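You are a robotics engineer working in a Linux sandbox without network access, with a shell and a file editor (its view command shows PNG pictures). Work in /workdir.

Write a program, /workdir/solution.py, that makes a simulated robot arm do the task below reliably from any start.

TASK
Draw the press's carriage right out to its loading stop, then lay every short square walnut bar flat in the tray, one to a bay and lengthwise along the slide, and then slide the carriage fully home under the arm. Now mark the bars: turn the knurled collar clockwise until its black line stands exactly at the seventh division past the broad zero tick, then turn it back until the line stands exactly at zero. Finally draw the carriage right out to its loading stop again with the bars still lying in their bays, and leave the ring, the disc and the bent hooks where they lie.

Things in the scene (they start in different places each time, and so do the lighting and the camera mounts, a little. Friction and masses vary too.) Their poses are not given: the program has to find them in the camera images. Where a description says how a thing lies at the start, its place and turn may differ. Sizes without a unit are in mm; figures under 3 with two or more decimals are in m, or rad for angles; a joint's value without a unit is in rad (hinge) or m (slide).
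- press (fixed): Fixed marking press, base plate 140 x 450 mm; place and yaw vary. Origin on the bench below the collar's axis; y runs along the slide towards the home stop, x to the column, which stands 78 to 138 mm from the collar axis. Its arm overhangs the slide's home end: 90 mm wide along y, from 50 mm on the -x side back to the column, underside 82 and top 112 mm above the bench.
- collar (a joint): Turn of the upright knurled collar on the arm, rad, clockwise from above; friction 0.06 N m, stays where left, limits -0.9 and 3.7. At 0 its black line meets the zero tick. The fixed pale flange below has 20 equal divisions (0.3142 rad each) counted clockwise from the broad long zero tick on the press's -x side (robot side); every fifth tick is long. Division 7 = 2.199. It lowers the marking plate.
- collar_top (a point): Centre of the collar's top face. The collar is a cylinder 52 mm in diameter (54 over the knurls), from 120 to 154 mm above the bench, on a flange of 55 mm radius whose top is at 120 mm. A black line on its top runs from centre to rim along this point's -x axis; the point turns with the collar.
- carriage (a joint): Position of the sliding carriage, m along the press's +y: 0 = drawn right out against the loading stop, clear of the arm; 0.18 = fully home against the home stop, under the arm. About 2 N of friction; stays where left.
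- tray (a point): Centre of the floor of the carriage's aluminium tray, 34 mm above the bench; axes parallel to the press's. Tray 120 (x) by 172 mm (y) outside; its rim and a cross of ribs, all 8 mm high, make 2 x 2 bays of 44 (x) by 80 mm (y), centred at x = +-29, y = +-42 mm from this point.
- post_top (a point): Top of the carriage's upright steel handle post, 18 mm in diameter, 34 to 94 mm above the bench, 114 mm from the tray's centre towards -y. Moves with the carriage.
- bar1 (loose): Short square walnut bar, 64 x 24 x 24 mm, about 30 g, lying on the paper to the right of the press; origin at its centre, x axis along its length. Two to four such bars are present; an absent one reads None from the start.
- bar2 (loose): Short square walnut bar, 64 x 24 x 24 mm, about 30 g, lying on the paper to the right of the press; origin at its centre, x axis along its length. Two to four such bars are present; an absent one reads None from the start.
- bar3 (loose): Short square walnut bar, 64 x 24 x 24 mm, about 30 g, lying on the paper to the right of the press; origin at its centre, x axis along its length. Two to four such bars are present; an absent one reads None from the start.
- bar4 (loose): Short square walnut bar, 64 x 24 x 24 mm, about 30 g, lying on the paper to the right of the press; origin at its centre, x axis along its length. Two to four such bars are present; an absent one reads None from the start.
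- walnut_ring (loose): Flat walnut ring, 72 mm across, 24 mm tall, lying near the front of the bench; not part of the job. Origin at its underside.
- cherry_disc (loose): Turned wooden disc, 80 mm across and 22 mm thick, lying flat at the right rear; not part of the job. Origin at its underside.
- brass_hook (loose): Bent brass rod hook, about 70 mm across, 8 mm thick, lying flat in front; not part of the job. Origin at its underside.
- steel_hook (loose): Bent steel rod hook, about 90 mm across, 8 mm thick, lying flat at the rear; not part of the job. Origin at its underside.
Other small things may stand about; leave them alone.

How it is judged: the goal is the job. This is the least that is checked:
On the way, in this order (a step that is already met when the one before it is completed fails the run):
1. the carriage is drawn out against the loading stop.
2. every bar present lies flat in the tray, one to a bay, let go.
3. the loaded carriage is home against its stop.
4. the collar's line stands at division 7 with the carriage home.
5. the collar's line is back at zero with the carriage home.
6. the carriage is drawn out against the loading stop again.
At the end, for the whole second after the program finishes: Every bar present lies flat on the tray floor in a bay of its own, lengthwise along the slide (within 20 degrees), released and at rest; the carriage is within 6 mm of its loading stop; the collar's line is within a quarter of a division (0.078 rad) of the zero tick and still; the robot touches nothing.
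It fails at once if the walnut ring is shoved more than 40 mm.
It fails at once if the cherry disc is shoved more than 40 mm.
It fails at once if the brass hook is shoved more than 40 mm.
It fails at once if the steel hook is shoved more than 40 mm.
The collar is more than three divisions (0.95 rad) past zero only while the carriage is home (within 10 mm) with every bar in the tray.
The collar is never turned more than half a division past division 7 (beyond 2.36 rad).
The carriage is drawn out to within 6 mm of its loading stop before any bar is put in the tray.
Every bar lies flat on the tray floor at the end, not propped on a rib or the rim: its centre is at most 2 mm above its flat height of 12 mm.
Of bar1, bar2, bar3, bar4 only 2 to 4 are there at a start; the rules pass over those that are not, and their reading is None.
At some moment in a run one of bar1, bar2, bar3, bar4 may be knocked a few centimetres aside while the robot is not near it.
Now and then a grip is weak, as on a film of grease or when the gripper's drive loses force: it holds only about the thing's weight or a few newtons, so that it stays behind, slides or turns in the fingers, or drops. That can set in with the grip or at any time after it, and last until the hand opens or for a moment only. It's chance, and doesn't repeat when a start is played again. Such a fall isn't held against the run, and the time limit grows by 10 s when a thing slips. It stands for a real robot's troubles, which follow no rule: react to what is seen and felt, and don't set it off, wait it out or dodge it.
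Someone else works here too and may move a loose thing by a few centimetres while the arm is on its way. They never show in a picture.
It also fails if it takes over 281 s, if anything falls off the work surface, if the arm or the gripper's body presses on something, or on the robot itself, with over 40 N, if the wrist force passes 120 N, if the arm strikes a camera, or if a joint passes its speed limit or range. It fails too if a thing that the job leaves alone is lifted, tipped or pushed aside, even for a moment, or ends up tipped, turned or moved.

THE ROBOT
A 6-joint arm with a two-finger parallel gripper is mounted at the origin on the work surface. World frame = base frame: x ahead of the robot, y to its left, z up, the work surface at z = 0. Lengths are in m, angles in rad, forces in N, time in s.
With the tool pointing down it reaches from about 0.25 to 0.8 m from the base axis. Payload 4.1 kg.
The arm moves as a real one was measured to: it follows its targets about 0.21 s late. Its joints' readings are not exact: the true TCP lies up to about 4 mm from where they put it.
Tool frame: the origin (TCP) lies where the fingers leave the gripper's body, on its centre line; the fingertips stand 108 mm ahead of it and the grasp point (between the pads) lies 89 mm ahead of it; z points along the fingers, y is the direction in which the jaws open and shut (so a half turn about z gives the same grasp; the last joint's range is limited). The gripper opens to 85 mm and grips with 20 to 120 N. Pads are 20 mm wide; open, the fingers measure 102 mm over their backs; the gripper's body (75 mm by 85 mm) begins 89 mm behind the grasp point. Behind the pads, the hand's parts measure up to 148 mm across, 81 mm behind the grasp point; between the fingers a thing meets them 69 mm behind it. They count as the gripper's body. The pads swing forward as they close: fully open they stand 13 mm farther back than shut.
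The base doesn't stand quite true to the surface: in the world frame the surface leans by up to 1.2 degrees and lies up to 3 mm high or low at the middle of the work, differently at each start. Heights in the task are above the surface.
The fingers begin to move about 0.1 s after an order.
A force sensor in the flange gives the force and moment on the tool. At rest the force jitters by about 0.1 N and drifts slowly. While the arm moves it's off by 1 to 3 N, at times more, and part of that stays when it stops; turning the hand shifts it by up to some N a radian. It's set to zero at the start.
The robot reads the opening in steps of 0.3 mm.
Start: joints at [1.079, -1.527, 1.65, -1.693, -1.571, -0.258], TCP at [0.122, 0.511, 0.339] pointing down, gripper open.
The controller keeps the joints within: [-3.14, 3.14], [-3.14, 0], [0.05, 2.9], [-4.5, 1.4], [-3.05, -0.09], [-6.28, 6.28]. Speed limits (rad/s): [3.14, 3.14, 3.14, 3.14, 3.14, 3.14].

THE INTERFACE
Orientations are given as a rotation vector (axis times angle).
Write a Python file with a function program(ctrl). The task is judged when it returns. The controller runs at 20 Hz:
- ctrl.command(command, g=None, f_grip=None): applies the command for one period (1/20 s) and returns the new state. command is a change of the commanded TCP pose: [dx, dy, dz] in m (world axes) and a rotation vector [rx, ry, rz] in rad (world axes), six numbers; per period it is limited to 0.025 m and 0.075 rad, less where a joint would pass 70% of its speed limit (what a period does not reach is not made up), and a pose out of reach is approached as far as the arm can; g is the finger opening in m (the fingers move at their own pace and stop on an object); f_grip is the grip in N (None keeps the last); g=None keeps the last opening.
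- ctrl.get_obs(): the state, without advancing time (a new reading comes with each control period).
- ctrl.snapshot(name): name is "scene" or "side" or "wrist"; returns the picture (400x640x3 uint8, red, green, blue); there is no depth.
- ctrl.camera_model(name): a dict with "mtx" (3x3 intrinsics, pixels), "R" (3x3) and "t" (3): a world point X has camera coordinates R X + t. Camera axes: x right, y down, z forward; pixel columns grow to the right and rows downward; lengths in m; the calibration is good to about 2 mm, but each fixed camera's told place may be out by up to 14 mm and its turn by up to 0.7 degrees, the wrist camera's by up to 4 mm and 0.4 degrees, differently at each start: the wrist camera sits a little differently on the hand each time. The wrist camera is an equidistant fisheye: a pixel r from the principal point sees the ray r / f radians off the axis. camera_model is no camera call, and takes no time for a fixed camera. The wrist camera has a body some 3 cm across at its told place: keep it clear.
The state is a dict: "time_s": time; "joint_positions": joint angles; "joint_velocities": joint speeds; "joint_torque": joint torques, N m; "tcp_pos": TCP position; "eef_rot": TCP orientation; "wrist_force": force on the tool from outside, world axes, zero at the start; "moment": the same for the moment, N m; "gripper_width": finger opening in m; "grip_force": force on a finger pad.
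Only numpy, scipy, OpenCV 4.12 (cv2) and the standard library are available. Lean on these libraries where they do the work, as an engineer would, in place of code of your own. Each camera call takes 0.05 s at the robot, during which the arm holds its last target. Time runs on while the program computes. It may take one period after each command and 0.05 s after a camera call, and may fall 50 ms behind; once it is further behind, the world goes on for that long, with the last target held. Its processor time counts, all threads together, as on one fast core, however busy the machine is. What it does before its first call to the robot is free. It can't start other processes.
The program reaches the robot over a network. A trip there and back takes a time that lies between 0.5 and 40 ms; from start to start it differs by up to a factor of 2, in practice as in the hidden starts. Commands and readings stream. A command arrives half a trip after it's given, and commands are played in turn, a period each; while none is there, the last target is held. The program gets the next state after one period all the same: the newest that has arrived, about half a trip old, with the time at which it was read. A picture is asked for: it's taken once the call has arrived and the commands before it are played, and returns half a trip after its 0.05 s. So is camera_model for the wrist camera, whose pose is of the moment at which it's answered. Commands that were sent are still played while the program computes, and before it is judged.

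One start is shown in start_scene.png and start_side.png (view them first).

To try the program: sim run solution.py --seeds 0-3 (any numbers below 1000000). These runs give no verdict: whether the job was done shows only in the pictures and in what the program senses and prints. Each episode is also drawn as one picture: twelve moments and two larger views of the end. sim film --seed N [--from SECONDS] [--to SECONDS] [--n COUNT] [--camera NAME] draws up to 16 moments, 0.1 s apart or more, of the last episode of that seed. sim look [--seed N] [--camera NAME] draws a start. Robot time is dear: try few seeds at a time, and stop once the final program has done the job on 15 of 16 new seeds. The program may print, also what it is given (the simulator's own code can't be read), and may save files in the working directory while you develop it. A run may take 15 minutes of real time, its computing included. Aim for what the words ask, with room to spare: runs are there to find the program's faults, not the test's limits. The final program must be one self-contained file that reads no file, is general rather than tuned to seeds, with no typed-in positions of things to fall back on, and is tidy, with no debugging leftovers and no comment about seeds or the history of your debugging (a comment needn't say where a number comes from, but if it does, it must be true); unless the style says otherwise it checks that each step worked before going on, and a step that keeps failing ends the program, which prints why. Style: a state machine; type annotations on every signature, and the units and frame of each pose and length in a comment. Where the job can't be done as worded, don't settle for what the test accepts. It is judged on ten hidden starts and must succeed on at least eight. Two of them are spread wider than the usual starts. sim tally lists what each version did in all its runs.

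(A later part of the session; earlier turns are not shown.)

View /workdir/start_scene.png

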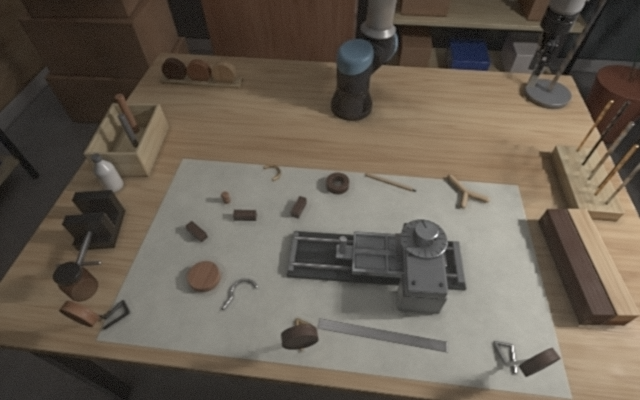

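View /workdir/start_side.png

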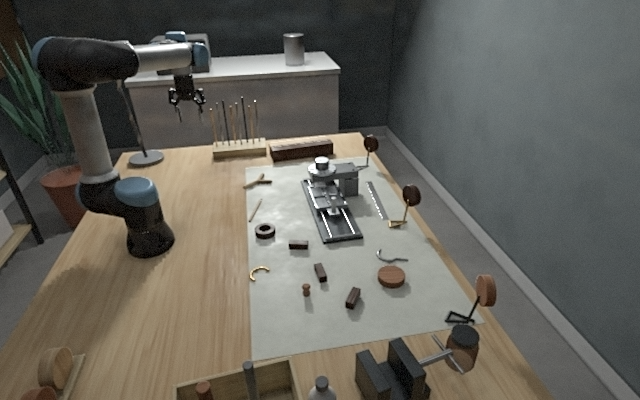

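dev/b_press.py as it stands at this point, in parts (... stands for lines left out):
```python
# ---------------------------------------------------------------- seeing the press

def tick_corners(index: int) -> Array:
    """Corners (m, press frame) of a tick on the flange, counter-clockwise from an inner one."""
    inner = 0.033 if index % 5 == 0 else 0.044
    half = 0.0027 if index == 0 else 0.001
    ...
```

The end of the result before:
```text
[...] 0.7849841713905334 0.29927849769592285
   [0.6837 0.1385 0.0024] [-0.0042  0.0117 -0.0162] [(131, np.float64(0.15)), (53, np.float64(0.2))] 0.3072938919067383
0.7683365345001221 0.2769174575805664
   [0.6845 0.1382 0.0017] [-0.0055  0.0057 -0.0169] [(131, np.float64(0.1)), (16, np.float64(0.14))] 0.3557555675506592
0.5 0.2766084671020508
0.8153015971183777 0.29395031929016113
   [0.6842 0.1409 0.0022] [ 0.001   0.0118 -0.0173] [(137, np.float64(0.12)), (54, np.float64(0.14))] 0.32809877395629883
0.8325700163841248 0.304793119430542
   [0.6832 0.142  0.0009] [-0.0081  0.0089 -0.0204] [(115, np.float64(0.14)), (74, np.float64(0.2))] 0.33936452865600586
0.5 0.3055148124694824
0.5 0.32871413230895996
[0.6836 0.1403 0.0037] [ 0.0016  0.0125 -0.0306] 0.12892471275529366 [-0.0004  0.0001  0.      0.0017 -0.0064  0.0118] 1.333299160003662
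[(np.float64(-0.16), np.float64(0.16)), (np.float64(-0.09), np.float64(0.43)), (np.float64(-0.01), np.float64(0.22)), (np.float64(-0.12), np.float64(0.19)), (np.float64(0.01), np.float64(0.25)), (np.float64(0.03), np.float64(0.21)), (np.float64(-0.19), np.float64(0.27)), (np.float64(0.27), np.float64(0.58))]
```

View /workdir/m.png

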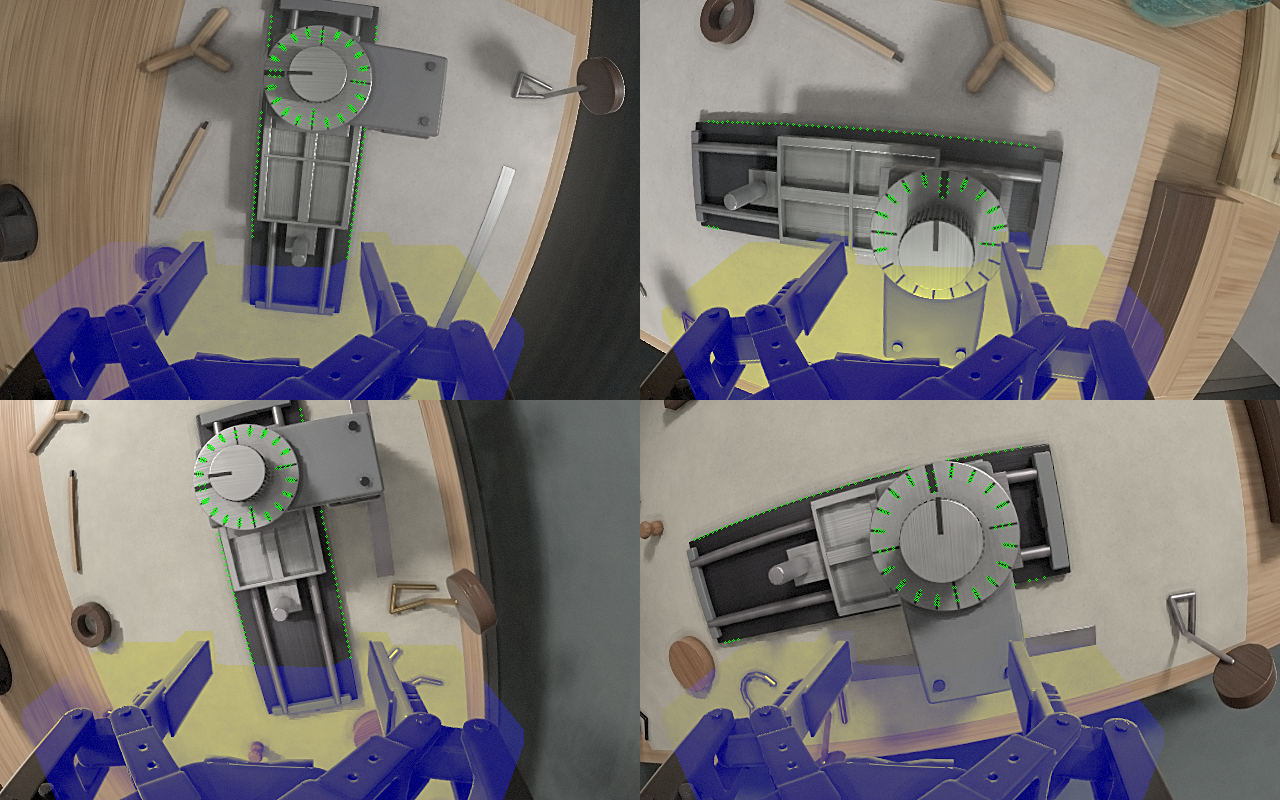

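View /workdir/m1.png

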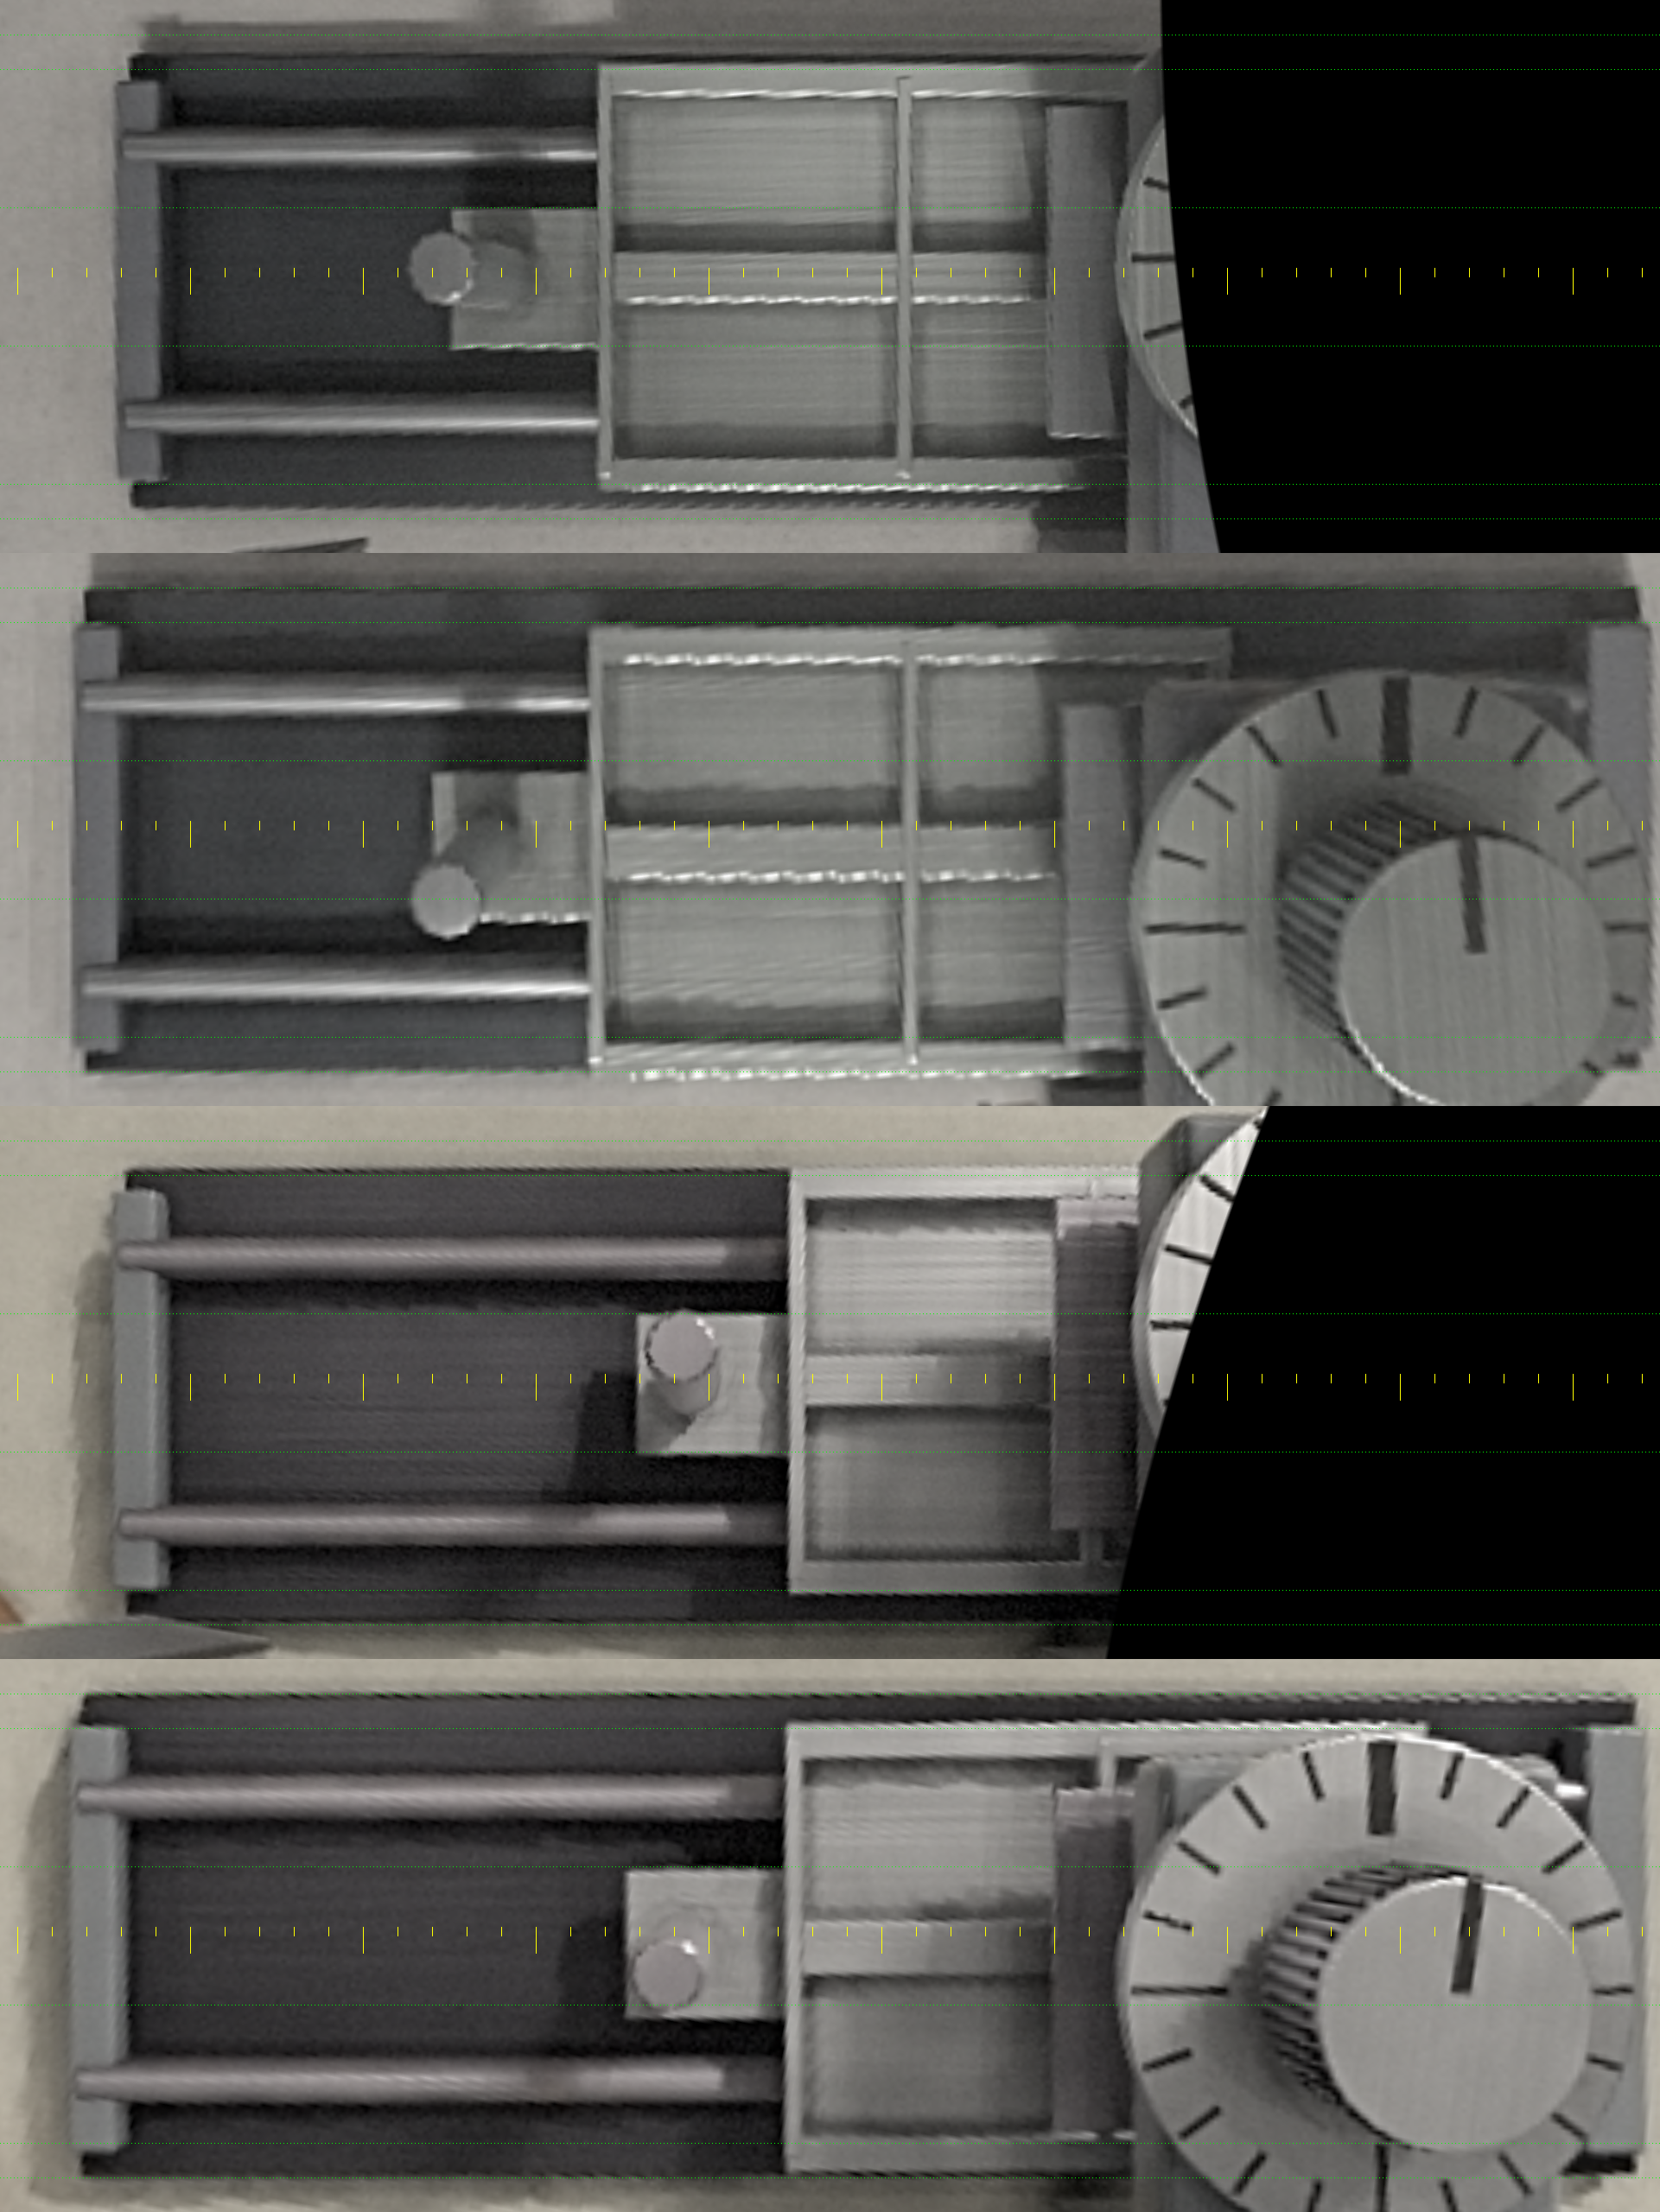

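```bash
cd /workdir; cat > solution.py <<'E'
"""Load the walnut bars into the marking press, mark them and draw the carriage out again.

Lengths are in m, angles in rad, forces in N, times in s, places in a picture in pixels.
A Pose is a 4 x 4 matrix that maps points of an inner frame into an outer one. The frames:
  world  the robot's base frame.
  press  origin on the bench below the collar, y towards the home stop, z normal to the bench.
         The work is planned in this frame, which takes care of the bench's lean.
  tool   origin at the TCP, z along the fingers, y along the jaws; the camera is on its +x side.
  bar    origin at a bar's centre, x along its length.
The hand's heading is the angle of the tool's x axis, counter-clockwise from the outer frame's x.
"""
from __future__ import annotations

import itertools
from collections import Counter
from dataclasses import dataclass
from enum import Enum, auto
from functools import cached_property
from typing import Any, Callable

import cv2
import numpy as np
from numpy.linalg import inv, norm
from scipy import ndimage, optimize
from scipy.spatial.transform import Rotation

Array = np.ndarray
Pose = np.ndarray

# The press: m, press frame.
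PLATE_HALF_X, PLATE_Y, PLATE_TOP = 0.070, (-0.331, 0.119), 0.012
FLANGE_RADIUS, FLANGE_TOP = 0.055, 0.120
COLLAR_RADIUS, COLLAR_TOP = 0.027, 0.154
TRAVEL = 0.180                                  # the carriage is drawn out at 0 and home at TRAVEL
# The carriage: m, press frame with the carriage drawn out.
TRAY_HALF_X, TRAY_Y, TRAY_FLOOR, RIM_TOP = 0.060, (-0.266, -0.094), 0.034, 0.042
POST_Y, POST_RADIUS, POST_TOP = -0.294, 0.009, 0.094
LUG_HALF_X, LUG_Y = 0.020, -0.310               # the lug that carries the post
BAYS = np.array([[x, y, TRAY_FLOOR] for y in (-0.138, -0.222) for x in (0.029, -0.029)])
BAY_HALF = np.array([0.022, 0.040])
# The collar: rad, clockwise from the zero tick.
DIVISION = 2 * np.pi / 20
MARK_ANGLE = 7 * DIVISION
# A bar: m, bar frame.
BAR_HALF = np.array([0.032, 0.012, 0.012])
# The hand: m, tool frame.
TIP_SHUT, FULL_OPENING, PAD_HALF, FINGER_THICKNESS = 0.108, 0.085, 0.010, 0.0085

ALONG_SLIDE = np.pi / 2                         # rad, heading with the camera towards +y
CLEAR_OF_POST, CLEAR_OF_COLLAR = 0.125, 0.180   # m, press z of the fingertips while travelling
PERIOD = 0.05                                   # s
ORIGIN = np.eye(4)


class Failure(Exception):
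    """A step cannot be done; the message says why."""


# ---------------------------------------------------------------- geometry

def pose_of(position: Array, rotvec: Array) -> Pose:
    """Pose from a position (m) and a rotation vector (rad), in their frame."""
    pose = np.eye(4)
    pose[:3, :3], pose[:3, 3] = cv2.Rodrigues(np.array(rotvec, float))[0], position
    return pose


def upright(position: Array, yaw: float) -> Pose:
    """Pose at `position` (m), turned by `yaw` (rad) about z, in the frame of `position`."""
    return pose_of(position, np.array([0, 0, yaw]))


def nudged(pose: Pose, change: Array) -> Pose:
    """`pose` shifted by change[:3] (m) and turned by the rotation vector change[3:6], in its own axes."""
    return pose @ pose_of(change[:3], change[3:6])


def apply(pose: Pose, points: Array) -> Array:
    """`points` (m) of a pose's inner frame in its outer frame."""
    return points @ pose[:3, :3].T + pose[:3, 3]


def turn_between(start: Pose, end: Pose) -> Array:
    """Rotation vector (rad, outer axes) that turns `start` into `end`."""
    return Rotation.from_matrix(end[:3, :3] @ start[:3, :3].T).as_rotvec()


def wrap(angle: float, period: float = 2 * np.pi) -> float:
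    """`angle` (rad) brought to within half a period of zero."""
    return (angle + period / 2) % period - period / 2


def heading_of(pose: Pose, period: float = 2 * np.pi) -> float:
    """Angle (rad) of a pose's x axis about the outer z, within half a period of ALONG_SLIDE."""
    return ALONG_SLIDE + wrap(float(np.arctan2(pose[1, 0], pose[0, 0])) - ALONG_SLIDE, period)


def along(heading: float) -> Array:
    """Level unit vector at `heading` (rad)."""
    return np.array([np.cos(heading), np.sin(heading), 0.0])


def at_height(point: Array, height: float) -> Array:
    """`point` (m) with its z set to `height`, in the same frame."""
    return np.array([point[0], point[1], height])


def box(xs: tuple[float, float], ys: tuple[float, float], zs: tuple[float, float]) -> Array:
    """Corners (m) of a box, in the frame of its limits."""
    return np.array(list(itertools.product(xs, ys, zs)))


def cylinder(radius: float, zs: tuple[float, float]) -> Array:
    """Points (m) on both rims of a cylinder about the z axis."""
    return np.array([radius * along(a) + [0, 0, z] for a in np.linspace(0, 2 * np.pi, 25) for z in zs])


def tip_reach(opening: float) -> float:
    """Tool z (m) of the fingertips, which swing back on their links as the hand opens."""
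    link = 0.057
    return TIP_SHUT - link + float(np.sqrt(link ** 2 - (opening / 2 - 0.006) ** 2))


def hand_at(tips: Array, heading: float, opening: float) -> Pose:
    """Tool pointing down with its fingertips, `opening` (m) apart, about `tips` (m), in the frame of `tips`."""
    return upright(tips + [0, 0, tip_reach(opening)], heading) @ np.diag([1.0, -1.0, -1.0, 1.0])


# ---------------------------------------------------------------- pictures

@dataclass
class Camera:
    """The wrist camera, an equidistant fisheye."""
    matrix: Array       # intrinsics, pixels
    mount: Pose         # the camera in the tool frame, m


@dataclass(eq=False)
class View:
    """One wrist picture. Each `frame` is the pose in the world of the frame that a method works in."""
    camera: Camera
    rgb: Array
    hand: Pose          # the tool in the world, m
    opening: float      # m

    def eye(self, frame: Pose) -> Pose:
        """The camera in `frame`."""
        return inv(frame) @ self.hand @ self.camera.mount

    def project(self, frame: Pose, points: Array) -> Array:
        """Pixels of `points` (m, in `frame`)."""
        local = apply(inv(self.eye(frame)), points.reshape(-1, 3))
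        rays = local[:, :2] / np.maximum(local[:, 2:], 1e-3)
        pixels = cv2.fisheye.distortPoints(rays[None], self.camera.matrix, np.zeros(4))
        return pixels.reshape(*points.shape[:-1], 2)

    def on_plane(self, frame: Pose, pixels: Array, height: float) -> Array:
        """Where the rays of `pixels` meet the plane z = `height` (m, in `frame`)."""
        flat = cv2.fisheye.undistortPoints(np.array([pixels], float, order="C"), self.camera.matrix, np.zeros(4))[0]
        eye = self.eye(frame)
        rays = np.c_[flat, np.ones(len(flat))] @ eye[:3, :3].T
        return eye[:3, 3] + rays * (height - eye[2, 3]) / rays[:, 2:]

    def top_view(self, image: Array, frame: Pose, height: float, half: int, step: float) -> Array:
        """`image` resampled on the plane z = `height` (m, in `frame`).

        Columns run along x and rows along y, `step` (m) apart, with the origin at index `half`.
        """
        to_camera = inv(self.eye(frame))[:3]
        rays = np.c_[to_camera[:, :2] * step, to_camera @ [-half * step, -half * step, height, 1]]
        maps = cv2.fisheye.initUndistortRectifyMap(self.camera.matrix, np.zeros(4), inv(rays), np.eye(3),
                                                   (2 * half + 1, 2 * half + 1), cv2.CV_32FC1)
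        return cv2.remap(image, *maps, cv2.INTER_LINEAR)

    def outline(self, frame: Pose, solids: list[Array], margin: int) -> Array:
        """Mask of convex `solids` (m, in `frame`), grown by `margin` pixels."""
        mask = np.zeros(self.rgb.shape[:2], np.uint8)
        for solid in solids:
            hull = cv2.convexHull(np.round(16 * self.project(frame, solid)).astype(np.int32))
            cv2.fillConvexPoly(mask, hull, 1, shift=4)
        return cv2.dilate(mask, square(2 * margin + 1))

    @cached_property
    def clear(self) -> Array:
        """Mask of the pixels that the gripper does not hide."""
        gap, tip = self.opening / 2, tip_reach(self.opening)
        finger = [box((-0.011, 0.011), (gap, gap + 0.008), (tip - 0.04, tip)),
                  box((-0.011, 0.011), (gap, gap + 0.015), (tip - 0.08, tip - 0.04)),
                  box((-0.03, 0.014), (0, 0.085), (-0.03, tip - 0.078))]
        return 1 - self.outline(self.hand, finger + [part * [1, -1, 1] for part in finger], 6)

    @cached_property
    def grey(self) -> Array:
        """Brightness."""
        return cv2.GaussianBlur(cv2.cvtColor(self.rgb, cv2.COLOR_RGB2GRAY).astype(np.float32), (0, 0), 0.7)

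    @cached_property
    def ink(self) -> Array:
        """How much darker than their surroundings thin marks are, from 0 to 1."""
        ground = cv2.morphologyEx(self.grey, cv2.MORPH_CLOSE, square(15))
        return (ground - self.grey) / (ground + 10) * self.clear

    @cached_property
    def tones(self) -> tuple[Array, Array, Array]:
        """Log brightness, log red/green and log green/blue, each relative to the paper."""
        logs = np.log(cv2.GaussianBlur(self.rgb.astype(np.float32), (0, 0), 0.9) + 8)
        some = logs[::4, ::4][self.clear[::4, ::4] > 0]
        some = some[some[:, 1] > np.percentile(some[:, 1], 30)]
        warmth = some[:, 0] - some[:, 2]
        pale = some[warmth < np.percentile(warmth, 15) + 0.1]
        paper = np.median(pale[pale[:, 1] >= np.median(pale[:, 1])], axis=0)
        red, green, blue = cv2.split(logs - paper)
        return green, red - green, green - blue

    @cached_property
    def walnut(self) -> Array:
        """Mask of dark red-brown wood; the bench and the other woods are yellower."""
        light, red, yellow = self.tones
        mask = (red > 0.04) & (yellow > -0.035) & (yellow < 0.55 * red + 0.015) & (light < -0.15)
        mask = cv2.morphologyEx(mask.astype(np.uint8) * self.clear, cv2.MORPH_OPEN, square(3))
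        return cv2.morphologyEx(mask, cv2.MORPH_CLOSE, square(3))

    @cached_property
    def walnut_distance(self) -> Array:
        """Distance (pixels) from the boundary of the walnut mask, negative inside it."""
        outside, inside = (cv2.distanceTransform(m, cv2.DIST_L2, 5) for m in (1 - self.walnut, self.walnut))
        return cv2.GaussianBlur(np.where(self.walnut, 0.5 - inside, outside - 0.5), (0, 0), 0.8)


def square(size: int) -> Array:
    """Square kernel, `size` pixels wide."""
    return np.ones((size, size), np.uint8)


def sample(image: Array, pixels: Array, outside: float = 0.0) -> Array:
    """Values of `image` at `pixels`, whose last axis holds column and row."""
    return ndimage.map_coordinates(image, [pixels[..., 1], pixels[..., 0]], order=1, output=float, cval=outside)


def edge(start: Array, end: Array, count: int) -> Array:
    """Samples (point in m, direction) of a straight edge that is brighter on its right, seen from above."""
    points = np.linspace(start, end, count)
    direction = (points[-1] - points[0]) / norm(points[-1] - points[0])
    return np.stack([points, np.broadcast_to(direction, points.shape)], axis=1)


@dataclass
class Matches:
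    """Samples of a model's edges and where they were found in a picture."""
    view: View
    points: Array       # m, in the model's frame
    pixels: Array
    normals: Array      # unit vectors in the picture

    def misses(self, frame: Pose) -> Array:
        """Distances (pixels) of the found edges from those of the model at `frame` (world)."""
        if not len(self.points):
            return np.zeros(0)
        return np.sum((self.view.project(frame, self.points) - self.pixels) * self.normals, axis=1)


def match_edges(view: View, frame: Pose, edges: Array, visible: Array, reach: float) -> Matches:
    """Find the steepest rise in brightness within `reach` pixels of each edge sample (m, in `frame`)."""
    pixels = view.project(frame, edges[:, 0])
    tangents = view.project(frame, edges[:, 0] + 1e-3 * edges[:, 1]) - pixels
    normals = np.c_[-tangents[:, 1], tangents[:, 0]] / norm(tangents, axis=1, keepdims=True)
    offsets = np.arange(-reach, reach + 0.01, 0.125)
    lines = pixels[:, None] + offsets[:, None] * normals[:, None]
    bright, dark = (sample(view.grey, lines + side * normals[:, None]) for side in (0.5, -0.5))
    rise = ndimage.gaussian_filter1d((bright - dark) / np.sqrt(bright + dark + 20), 3, axis=1)
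    best = rise.argmax(axis=1)
    found = lines[np.arange(len(best)), best]
    good = (rise.max(axis=1) > 0.3) & (best > 0) & (best < len(offsets) - 1) & (sample(visible, found) > 0.99)
    return Matches(view, edges[good, 0], found[good], normals[good])


def robust_fit(misses: Callable[[Array], Array], spread: Array, scale: float) -> Array:
    """Parameters, each expected within `spread` of zero, that null `misses`; those beyond `scale` count little."""
    def residuals(x: Array) -> Array:
        miss = misses(x * spread) / scale
        return np.r_[np.sign(miss) * np.sqrt(np.log1p(miss ** 2)), x]
    return optimize.least_squares(residuals, np.zeros(len(spread)), max_nfev=15, ftol=1e-3).x * spread


# ---------------------------------------------------------------- seeing the press

def tick_corners(index: int) -> Array:
    """Corners (m, press frame) of a tick on the flange, counter-clockwise from an inner one."""
    inner = 0.033 if index % 5 == 0 else 0.044
    half = 0.0027 if index == 0 else 0.001
    corners = np.array([[inner, -half, 0], [0.054, -half, 0], [0.054, half, 0], [inner, half, 0]])
    return apply(upright(np.array([0, 0, FLANGE_TOP]), np.pi - index * DIVISION), corners)


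# Shapes in m, press frame.
TICK_CORNERS = np.array([tick_corners(index) for index in range(20)])
TICK_EDGES = np.concatenate([edge(start, end, count)[1:-1] for a, b, c, d in TICK_CORNERS
                             for start, end, count in ((a, b, 5), (c, d, 5), (d, a, 3))])
COLLAR = cylinder(COLLAR_RADIUS, (FLANGE_TOP, COLLAR_TOP))
HEAD = [COLLAR, cylinder(FLANGE_RADIUS, (0.112, FLANGE_TOP)), box((-0.05, 0.138), (-0.045, 0.045), (0.06, 0.112)),
        box((0.078, 0.138), (-0.045, 0.045), (0, 0.112))]
POST = cylinder(POST_RADIUS, (TRAY_FLOOR, POST_TOP)) + [0, POST_Y, 0]


def find_dial(view: View, guess: Pose, reach: float, turn: float) -> Pose | None:
    """The press in the world, found by its ticks within `reach` (m) and `turn` (rad) of `guess`."""
    step, size = 0.00125, 46
    half = size + int(reach / step)
    image = cv2.GaussianBlur(view.top_view(np.minimum(view.ink, 0.5), guess, FLANGE_TOP, half, step), (0, 0), 1.0)
    radius = np.hypot(*np.mgrid[-size:size + 1, -size:size + 1]) * step
    band = ((radius > 0.033) & (radius < 0.053)).astype(np.float32)
    variance = (cv2.matchTemplate(image ** 2, band, cv2.TM_CCORR)
                - cv2.matchTemplate(image, band, cv2.TM_CCORR) ** 2 / band.sum())
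    contrast = np.sqrt(np.maximum(variance, 0.002 * band.sum()))
    best, found = 0.62, None
    for yaw in np.arange(-turn, turn + 0.01, 0.035):
        fine = np.zeros((4 * len(band), 4 * len(band)), np.float32)
        corners = (apply(upright(np.zeros(3), yaw), TICK_CORNERS)[..., :2] / step + size) * 4 + 1.5
        cv2.fillPoly(fine, np.round(corners).astype(np.int32), 1.0)
        pattern = cv2.GaussianBlur(cv2.resize(fine, band.shape, interpolation=cv2.INTER_AREA), (0, 0), 1.0)
        pattern = (pattern - pattern[band > 0].mean()) * band
        _, score, _, place = cv2.minMaxLoc(cv2.matchTemplate(image, pattern / norm(pattern), cv2.TM_CCORR) / contrast)
        if score > best:
            best, found = score, guess @ upright(np.r_[(np.array(place) + size - half) * step, 0], yaw)
    return found


def match_ticks(view: View, press: Pose, reach: float) -> Matches:
    """The ticks' edges, within `reach` pixels of where `press` (world) puts them."""
    return match_edges(view, press, TICK_EDGES, view.clear * (1 - view.outline(press, [COLLAR], 3)), reach)


def match_plate(view: View, press: Pose, reach: float) -> Matches:
    """The base plate's long sides, within `reach` pixels of where `press` (world) puts them."""
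    edges = []
    for side in (1, -1):
        x = side * PLATE_HALF_X
        z = 0.0 if side * view.eye(press)[0, 3] > PLATE_HALF_X else PLATE_TOP
        edges.append(edge(np.array([x, PLATE_Y[0] + 0.02, z]), np.array([x, PLATE_Y[1] - 0.02, z]), 50)
                     * [[1], [side]])
    tray_path = [box((-TRAY_HALF_X, TRAY_HALF_X), (y, y + 0.088), (0.02, RIM_TOP))
                 for y in TRAY_Y[0] + 0.088 * np.arange(4)]
    visible = view.clear * (1 - view.outline(press, HEAD, 3)) * (1 - view.outline(press, tray_path, 1))
    return match_edges(view, press, np.concatenate(edges), visible, reach)


def fit_press(view: View, guess: Pose) -> tuple[Pose, list[Matches]]:
    """The press in the world as one picture shows it, and the edges that were matched."""
    press = guess
    for tick_reach, plate_reach in ((4, 0), (2.5, 8), (2, 2.5)):
        matches = [match_ticks(view, press, tick_reach)]
        if plate_reach:
            matches.append(match_plate(view, press, plate_reach))
        change = robust_fit(lambda x: np.concatenate([m.misses(nudged(press, x)) for m in matches]),
                            np.array([0.005, 0.005, 0.005, 0.01, 0.01, 0.03]), tick_reach / 3)
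        press = nudged(press, change)
    return press, matches


def calibrate(camera: Camera, guess: Pose, matches: list[Matches]) -> tuple[Pose, float]:
    """Correct `camera` and fit the press (world) to several pictures; also gives the median miss (pixels).

    The camera's place along the tool's z is left alone: it cannot be told from the press's height.
    """
    mount, matrix = camera.mount, camera.matrix

    def misses(x: Array) -> Array:
        camera.mount = upright(np.r_[x[6:8], 0], 0) @ nudged(mount, np.r_[0, 0, 0, x[8:11]])
        camera.matrix = matrix @ np.diag([1 + x[11], 1 + x[11], 1])
        press = nudged(guess, x)
        return np.concatenate([m.misses(press) for m in matches])

    spread = np.array([0.01, 0.01, 0.01, 0.01, 0.01, 0.03, 0.003, 0.003, 0.005, 0.005, 0.005, 0.003])
    rough = robust_fit(misses, spread, 4.0)
    fine = rough + robust_fit(lambda x: misses(rough + x), spread, 0.5)
    return nudged(guess, fine), float(np.median(np.abs(misses(fine))))


def read_carriage(view: View, press: Pose) -> float | None:
    """The carriage's position (m from its loading stop), by its pale near end against the dark plate."""
    def patch(xs: list[float], ys: Array, z: float) -> Array:
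        return np.array([[side * x, y, z] for side in (1, -1) for x in xs for y in ys])

    beside_lug = np.linspace(LUG_Y + 0.003, TRAY_Y[0] - 0.003, 10)
    between_rails = [0.025, 0.030, 0.050, 0.055]
    pairs = [(patch([LUG_HALF_X - 0.004], beside_lug, TRAY_FLOOR), patch([LUG_HALF_X + 0.006], beside_lug, TRAY_FLOOR)),
             (patch(between_rails, TRAY_Y[0] + np.array([0.002, 0.003]), RIM_TOP),
              patch(between_rails, TRAY_Y[0] - np.array([0.002, 0.004]), RIM_TOP))]
    positions = np.arange(-0.008, TRAVEL + 0.008, 0.001)
    shifts = positions[:, None, None] * [0, 1, 0]
    shade = np.log(view.grey + 15)
    scores = np.zeros(len(positions))
    for pale, dark in pairs:
        pixels = view.project(press, pale + shifts), view.project(press, dark + shifts)
        scores += np.mean(np.clip(sample(shade, pixels[0]) - sample(shade, pixels[1]), -0.6, 0.6)
                          * sample(view.clear, pixels[0]) * sample(view.clear, pixels[1]), axis=1)
    if scores.max() < 0.4:
        return None
    rough = float(positions[scores.argmax()])
    rim = np.concatenate([edge(np.array([x + 0.007, TRAY_Y[0] + rough, RIM_TOP]),
                               np.array([x, TRAY_Y[0] + rough, RIM_TOP]), 5) for x in (-0.057, -0.031, 0.024, 0.050)])
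    found = match_edges(view, press, rim, view.clear, 5)
    if len(found.points) < 8:
        return None
    return float(np.median(view.on_plane(press, found.pixels, RIM_TOP)[:, 1])) - TRAY_Y[0]


def read_collar(view: View, guess: Pose) -> float | None:
    """The black line's angle (rad, clockwise from the zero tick), read against the ticks in the same picture."""
    press = guess
    for reach in (4, 2):
        ticks = match_ticks(view, press, reach)
        press = nudged(press, robust_fit(lambda x: ticks.misses(nudged(press, x)),
                                         np.array([0.002, 0.002, 0.001, 0.002, 0.002, 0.01]), 0.5))
    if len(ticks.points) < 30:
        return None
    angles = np.arange(-1.0, 3.8, 0.02)
    rays = np.array([np.outer(np.linspace(0.008, 0.023, 12), along(np.pi - a)) for a in angles])
    darkness = sample(view.ink, view.project(press, rays + [0, 0, COLLAR_TOP])).mean(axis=1)
    if darkness.max() < 0.2:
        return None
    line = upright(np.array([0, 0, COLLAR_TOP]), np.pi - angles[ndimage.gaussian_filter1d(darkness, 3).argmax()])
    flanks = np.concatenate([edge(np.array([0.006, -side * 0.0018, 0]), np.array([0.024, -side * 0.0018, 0]), 20)
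                             * [[1], [side]] for side in (1, -1)])
    found = match_edges(view, press @ line, flanks, view.clear, 4)
    if len(found.points) < 24:
        return None
    widening = np.sign(found.points[:, 1]) ** 2
    _, turn, _ = robust_fit(lambda x: found.misses(press @ line @ upright(np.array([0, x[0], 0]), x[1]))
                            + x[2] * widening, np.array([0.0003, 0.1, 1.0]), 0.5)
    return np.pi - heading_of(line) - float(turn)


# ---------------------------------------------------------------- seeing the bars

BAR = box(*zip(-BAR_HALF, BAR_HALF))            # corners, m, bar frame


@dataclass
class Bar:
    """A bar as seen."""
    pose: Pose          # in the press frame, m
    score: float        # share of its outline that the pictures bear out

    @property
    def centre(self) -> Array:
        """Centre, m, press frame."""
        return self.pose[:3, 3]


def over_press(point: Array) -> bool:
    """Whether a bar centred at `point` (m, press frame) may rest on the press."""
    return abs(point[0]) < PLATE_HALF_X + 0.025 and PLATE_Y[0] - 0.025 < point[1] < PLATE_Y[1]


def bar_outline(view: View, frame: Pose) -> tuple[Array, float]:
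    """Visible points (m, bar frame) on the outline of a bar at `frame` (world), and their share of it."""
    ring = cv2.convexHull(view.project(frame, BAR).astype(np.float32), returnPoints=False).ravel()
    points = np.concatenate([np.linspace(a, b, 7)[1:-1] for a, b in zip(BAR[ring], BAR[np.roll(ring, 1)])])
    pixels = view.project(frame, points)
    around = pixels[:, None] + [[-3, -3], [-3, 3], [3, -3], [3, 3]]
    visible = sample(view.clear, around).min(axis=1) > 0.99
    return points[visible], float(visible.mean())


def fit_bar(views: list[View], press: Pose, guess: Pose) -> Bar:
    """Fit a bar's outline to the walnut in `views`, from `guess` (press frame)."""
    if over_press(guess[:3, 3]):
        rise, lean = (0.01, 0.15) if len(views) > 1 else (0.002, 0.02)
    else:
        rise, lean = 0.002, 0.002
    pose, bloom = guess, 0.5        # bloom: pixels by which the mask outgrows the bar
    for scale in (4.0, 1.5, 0.7):
        outlines = [bar_outline(view, press @ pose) for view in views]
        if min(share for _, share in outlines) < 0.5:
            return Bar(pose, 0.0)

        def misses(x: Array) -> Array:
            frame = press @ nudged(pose, x)
            return np.concatenate([sample(view.walnut_distance, view.project(frame, points), 10.0)
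                                   for view, (points, _) in zip(views, outlines)]) + bloom + x[6]

        change = robust_fit(misses, np.array([0.02, 0.02, rise, lean, lean, 0.5, 0.3]), scale)
        final = misses(change)
        pose, bloom = nudged(pose, change), bloom + change[6]
    parts = np.split(np.abs(final) < 2.0, np.cumsum([len(points) for points, _ in outlines])[:-1])
    filled = min(sample(view.walnut, view.project(press @ pose, 0.6 * points)).mean()
                 for view, (points, _) in zip(views, outlines))
    return Bar(pose, min(part.mean() * min(1.0, share + 0.2) for part, (_, share) in zip(parts, outlines)) * filled)


def principal_pose(points: Array) -> Pose:
    """Level pose at the centroid of `points` (m), with its x along their longest extent, in their frame."""
    axis = cv2.PCACompute(np.ascontiguousarray(points[:, :2]), None)[1][0]
    return upright(points.mean(axis=0), float(np.arctan2(axis[1], axis[0])))


def find_bars(view: View, press: Pose, near: Array | None = None, within: float = 0.0) -> list[Bar]:
    """The bars in a picture, or only those `within` (m) of `near` (m, press frame)."""
    count, labels, stats, centroids = cv2.connectedComponentsWithStats(view.walnut)
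    bars = []
    for index in 1 + np.flatnonzero(stats[1:, cv2.CC_STAT_AREA] > 150):
        on_tray = view.on_plane(press, centroids[[index]], TRAY_FLOOR + BAR_HALF[2])[0]
        height = on_tray[2] if over_press(on_tray) else BAR_HALF[2]
        centre = view.on_plane(press, centroids[[index]], height)[0]
        if norm(centre[:2] - view.eye(press)[:2, 3]) > 0.45 or near is not None and norm((centre - near)[:2]) > within:
            continue
        one_bar = cv2.contourArea(cv2.convexHull(view.project(press, BAR + centre).astype(np.float32)))
        size = stats[index, cv2.CC_STAT_AREA] / one_bar
        if not 0.35 < size < 3.5:
            continue
        points = view.on_plane(press, np.argwhere(labels == index)[::3, ::-1], height)
        whole = principal_pose(points)
        fits = [fit_bar([view], press, whole)]
        if fits[0].score < 0.7 and size > 1.15:     # touching something of its colour: try each half
            local = apply(inv(whole), points)
            fits += [fit_bar([view], press, principal_pose(points[side * local[:, axis] > 0]))
                     for axis in (0, 1) for side in (1, -1)]
        bars += [bar for bar in fits if bar.score > 0.5]
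    return distinct(bars)


def distinct(bars: list[Bar]) -> list[Bar]:
    """`bars` with only the best sighting of each."""
    kept: list[Bar] = []
    for bar in sorted(bars, key=lambda b: -b.score):
        if all(norm((bar.centre - other.centre)[:2]) > 0.02 for other in kept):
            kept.append(bar)
    return kept


def bay_of(bar: Bar, carriage: float) -> int | None:
    """The bay whose floor `bar` lies on, clear of its walls, with the carriage at `carriage` (m)."""
    corners = apply(bar.pose, BAR) - [0, carriage, 0]
    if bar.score > 0.65 and abs(heading_of(bar.pose, np.pi) - ALONG_SLIDE) < 0.2:
        for index, bay in enumerate(BAYS):
            if np.all(np.abs(corners - bay)[:, :2] < BAY_HALF - 0.001) and abs(corners[:, 2].min() - bay[2]) < 0.006:
                return index
    return None


def plan_grip(views: list[View], press: Pose, bar: Bar) -> tuple[float, float, float]:
    """Where to grip `bar`: offset along its heading, opening on the way down and room left by the fingers (m)."""
    step, half = 0.001, 70
    level = upright(bar.centre, heading_of(bar.pose, np.pi))
    things = []
    for view in views:
        count, labels, stats, _ = cv2.connectedComponentsWithStats(
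            cv2.morphologyEx((view.tones[1] > 0.06).astype(np.uint8) * view.clear, cv2.MORPH_OPEN, square(3)))
        bench = np.isin(labels, np.flatnonzero(stats[:, cv2.CC_STAT_AREA] > 20000))
        thing = ((labels > 0) & ~bench | (view.walnut > 0)) & (view.outline(press @ bar.pose, [BAR], 4) == 0)
        things.append(thing.astype(np.uint8) | view.outline(press, [POST], 0))
    taken = np.zeros((2 * half + 1, 2 * half + 1), bool)
    for height in (0.0, 0.01, 0.02, 0.03):      # m above the bar's centre
        seen, hidden = (np.array([view.top_view(mask, press @ level, height, half, step) > 0
                                  for view, mask in zip(views, masks)])
                        for masks in (things, [1 - v.clear | v.outline(press @ bar.pose, [BAR], 4) for v in views]))
        taken |= seen.any(axis=0) & (seen | hidden).all(axis=0)
    room = cv2.distanceTransform((~taken).astype(np.uint8), cv2.DIST_L2, 5) * step
    options = []
    for offset, opening in itertools.product(np.arange(-0.021, 0.022, 0.003), (0.044, 0.038, 0.033)):
        fingers = np.array([[offset + x, side * (opening / 2 + y)] for x in np.linspace(-PAD_HALF, PAD_HALF, 6)
                            for y in (0, FINGER_THICKNESS + 0.002) for side in (1, -1)])
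        options.append((float(offset), opening, min(float(sample(room, fingers / step + half).min()), 0.008)))
    return max(options, key=lambda o: o[2] - 0.2 * abs(o[0]) + 0.25 * o[1])
E
cat > dev/t1.py <<'E'
import pickle,glob,time,sys
sys.path.insert(0,'/workdir')
from solution import *
np.set_printoptions(precision=4,suppress=True,linewidth=170)
def load(f):
    sc,D=pickle.load(open(f,'rb')); V=[]; cam=None
    for im,m,o in D:
        h=pose_of(o['tcp_pos'],o['eef_rot'])
        cam=cam or Camera(m['mtx'],inv(h)@inv(pose_of(m['t'],Rotation.from_matrix(m['R']).as_rotvec())))
        V.append(View(cam,im,h,o['gripper_width']))
    return cam,V
def show(P): return np.r_[P[:3,3],turn_between(ORIGIN,P)]
def draw(v,P,bars):
    im=v.rgb.copy(); im[v.clear==0,2]=120; im[v.walnut>0,0]=170
    for b in bars:
        h=cv2.convexHull(v.project(P@b.pose,BAR).astype('f4')); cv2.polylines(im,[np.round(h*16).astype('i4')],True,(0,255,0),1,cv2.LINE_AA,4)
        cv2.putText(im,'%.2f'%b.score,tuple(h[0,0].astype(int)),0,.45,(255,255,0))
    return im
if __name__=='__main__':
  out=[]
  for f in sorted(glob.glob('data/w_*')):
    cam,V=load(f); M=[]; m0=cam.mount; f0=cam.matrix[0,0]
    for v in V[:5]:
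        c=v.eye(ORIGIN)[:3,3]
        g=find_dial(v,upright(np.array([c[0],c[1],0]),0),.25,.7)
        if g is None: continue
        t=time.time(); p,m=fit_press(v,g); M+=m; print('  ',show(p),time.time()-t)
    for k in range(2):
        t=time.time(); p,e=calibrate(cam,p,M); print(show(p),e,cam.mount[:3,3]-m0[:3,3],turn_between(m0,cam.mount),cam.matrix[0,0]/f0,time.time()-t)
        M.append(match_plate(V[2],p,4))
    P=p
    print('carr',[read_carriage(v,P) for v in V[:5]]); print('collar',[read_collar(v,P) for v in V[:5]])
    for v in V[5:]:
        t=time.time(); B=find_bars(v,P); print(time.time()-t)
        for b in B: print('   ',show(b.pose),b.score)
        out.append(draw(v,P,B))
    for b in B:
        t=time.time(); b=fit_bar(V[6:],P,b.pose); print(show(b.pose),b.score,plan_grip(V[6:],P,b),time.time()-t)
  cv2.imwrite('m.png',np.hstack([np.vstack(out[:3]),np.vstack(out[3:])])[...,::-1])
  d=pickle.load(open(sorted(glob.glob('data/s_*'))[0],'rb'))
E
OMP_NUM_THREADS=1 python3 dev/t1.py
python3 - <<'E'
import numpy as np,cv2
K1=np.array([[392.11,0,320.06],[0,392.11,201.63],[0,0,1]]);R1=np.array([[-0.1284,0.9917,0.0109],[0.774,0.107,-0.6241],[-0.62,-0.0717,-0.7813]]);t1=[0.1187,-0.3694,1.4302]
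K2=np.array([[393.66,0,320],[0,393.66,200.2],[0,0,1]]);R2=np.array([[0.9856,-0.1636,-0.0429],[-0.1233,-0.5212,-0.8445],[0.1158,0.8376,-0.5339]]);t2=[-0.5684,0.1259,1.358]
for n,a,b in [('bottle',(97,158),(322,381)),('tool',(119,97),(203,388)),('tool2',(122,115),(250,365)),('vise',(105,192),(395,340)),('mirror',(300,335),(412,195)),('pawn',(225,194),(306,285))]:
    X=cv2.triangulatePoints(K1@np.c_[R1,t1],K2@np.c_[R2,t2],np.array(a,float),np.array(b,float)); print(n,(X[:3]/X[3]).ravel().round(3))
E
```

View /workdir/m.png

```text
   [ 0.5286  0.3168 -0.0036 -0.0093  0.0163  0.1209] 0.07628798484802246
   [ 0.5293  0.3176 -0.0033 -0.002   0.0168  0.1211] 0.06747651100158691
   [ 0.5344  0.3182 -0.0022 -0.0017  0.0178  0.1211] 0.07387065887451172
   [ 0.5319  0.3187 -0.0022 -0.0059  0.0156  0.1202] 0.05947065353393555
[ 0.532   0.32   -0.      0.0017  0.016   0.1041] 0.1901646913959142 [0.0003 0.0035 0.    ] [0.0009 0.0029 0.0168] 0.9994892539970852 0.14240384101867676
[ 0.5321  0.3202 -0.0001  0.0034  0.0154  0.1048] 0.19525159230257216 [0.0004 0.0034 0.    ] [0.0007 0.0025 0.0162] 0.999713017553585 0.12042427062988281
carr [0.08334594193877212, 0.08303112322432127, 0.08424062460105247, 0.08219051486167323, 0.08360242832738546]
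collar [-0.057053081884189935, -0.07685058265996136, None, -0.05315225130401052, -0.06112039084458158]
0.713625431060791
    [-0.2233 -0.773   0.0105 -0.     -0.0001  1.6056] 1.0
    [-0.0544 -0.6038  0.0101 -0.     -0.      0.2166] 1.0
    [-0.091  -0.8041  0.0102  0.0002  0.      1.5312] 1.0
    [-0.2015 -0.2848  0.012   0.      0.     -0.1733] 0.6263933122517334
0.7522053718566895
    [-0.0558 -0.6045  0.0113 -0.0002 -0.      0.2452] 1.0
    [-0.224  -0.7723  0.0108 -0.     -0.0001  1.5958] 1.0
    [-0.0927 -0.8048  0.012   0.     -0.      1.5242] 0.9666666666666668
    [ 0.0949 -0.5608  0.0106 -0.      0.     -0.2008] 0.8
0.5028576850891113
    [-0.0547 -0.606   0.0124 -0.0004 -0.0001  0.2553] 0.8333333333333334
    [ 0.099  -0.5615  0.0096  0.0001  0.0001 -0.2174] 0.8
[-0.0553 -0.6045  0.0135 -0.001  -0.0001  0.2471] 1.0 (-6.938893903907228e-18, 0.044, 0.008) 0.10686779022216797
[ 0.0959 -0.5607  0.0055 -0.0001  0.0003 -0.2047] 0.72 (-6.938893903907228e-18, 0.044, 0.008) 0.14840149879455566
   [ 0.6838  0.1384  0.002  -0.0052  0.0101 -0.0163] 0.06422567367553711
   [ 0.6846  0.1382  0.0022 -0.0055  0.0065 -0.0164] 0.0475468635559082
   [ 0.6843  0.1406  0.0027 -0.0018  0.011  -0.0172] 0.0803370475769043
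   [ 0.6833  0.1417  0.0016 -0.0084  0.0078 -0.0209] 0.06510138511657715
[ 0.6836  0.1401  0.003  -0.0006  0.0123 -0.0305] 0.15187930110722953 [-0.0002  0.0003  0.    ] [0.0039 0.0017 0.0131] 1.001886988993537 0.1906266212463379
[ 0.6837  0.1402  0.0028  0.0004  0.0115 -0.0297] 0.1657635304374274 [-0.0001  0.0002  0.    ] [0.0035 0.0015 0.0125] 1.0026874405604511 0.13738465309143066
carr [0.1376405340426107, 0.1377543389227922, 0.1385176096321254, 0.13705984306456415, 0.13769275091004168]
collar [0.13475182492098692, 0.13156129973364544, None, 0.13677048895326718, 0.15127883202207176]
0.8737385272979736
    [-0.2745 -0.2995  0.0104 -0.0001  0.0001  1.6739] 1.0
    [-0.1765 -0.4594  0.011   0.      0.      0.6734] 1.0
    [-0.0786 -0.8103  0.0121  0.      0.      1.791 ] 0.7419353917068178
    [ 0.0012 -0.7839  0.0111  0.      0.0002 -0.8035] 0.6987444918847391
    [-0.3249 -0.1333  0.0118  0.0001 -0.      1.3043] 0.5790587353741766
    [-0.2059 -0.8557  0.0114 -0.     -0.      1.4698] 0.5140183844735149
0.15640902519226074
    [-0.2758 -0.2986  0.0107 -0.0001 -0.      1.7032] 1.0
    [-0.1774 -0.4589  0.0105  0.0001  0.0001  0.7042] 1.0
0.1569535732269287
    [-0.1769 -0.4592  0.0083  0.0001  0.0001  0.7042] 1.0
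    [-0.2747 -0.2972  0.0107  0.0001  0.0001  1.6678] 0.857142857142857
[-0.1772 -0.46    0.0054  0.0004  0.0003  0.7033] 1.0 (-6.938893903907228e-18, 0.044, 0.008) 0.09996962547302246
[-0.2762 -0.2978  0.0077 -0.0001  0.0001  1.6972] 0.9246376811594205 (-6.938893903907228e-18, 0.044, 0.008) 0.11870336532592773
bottle [ 0.474 -0.699  0.083]
tool [ 0.256 -0.711  0.137]
tool2 [ 0.337 -0.67   0.13 ]
vise [ 0.622 -0.621  0.087]
mirror [ 0.9   -0.047  0.068]
pawn [ 0.484 -0.337 -0.006]
```

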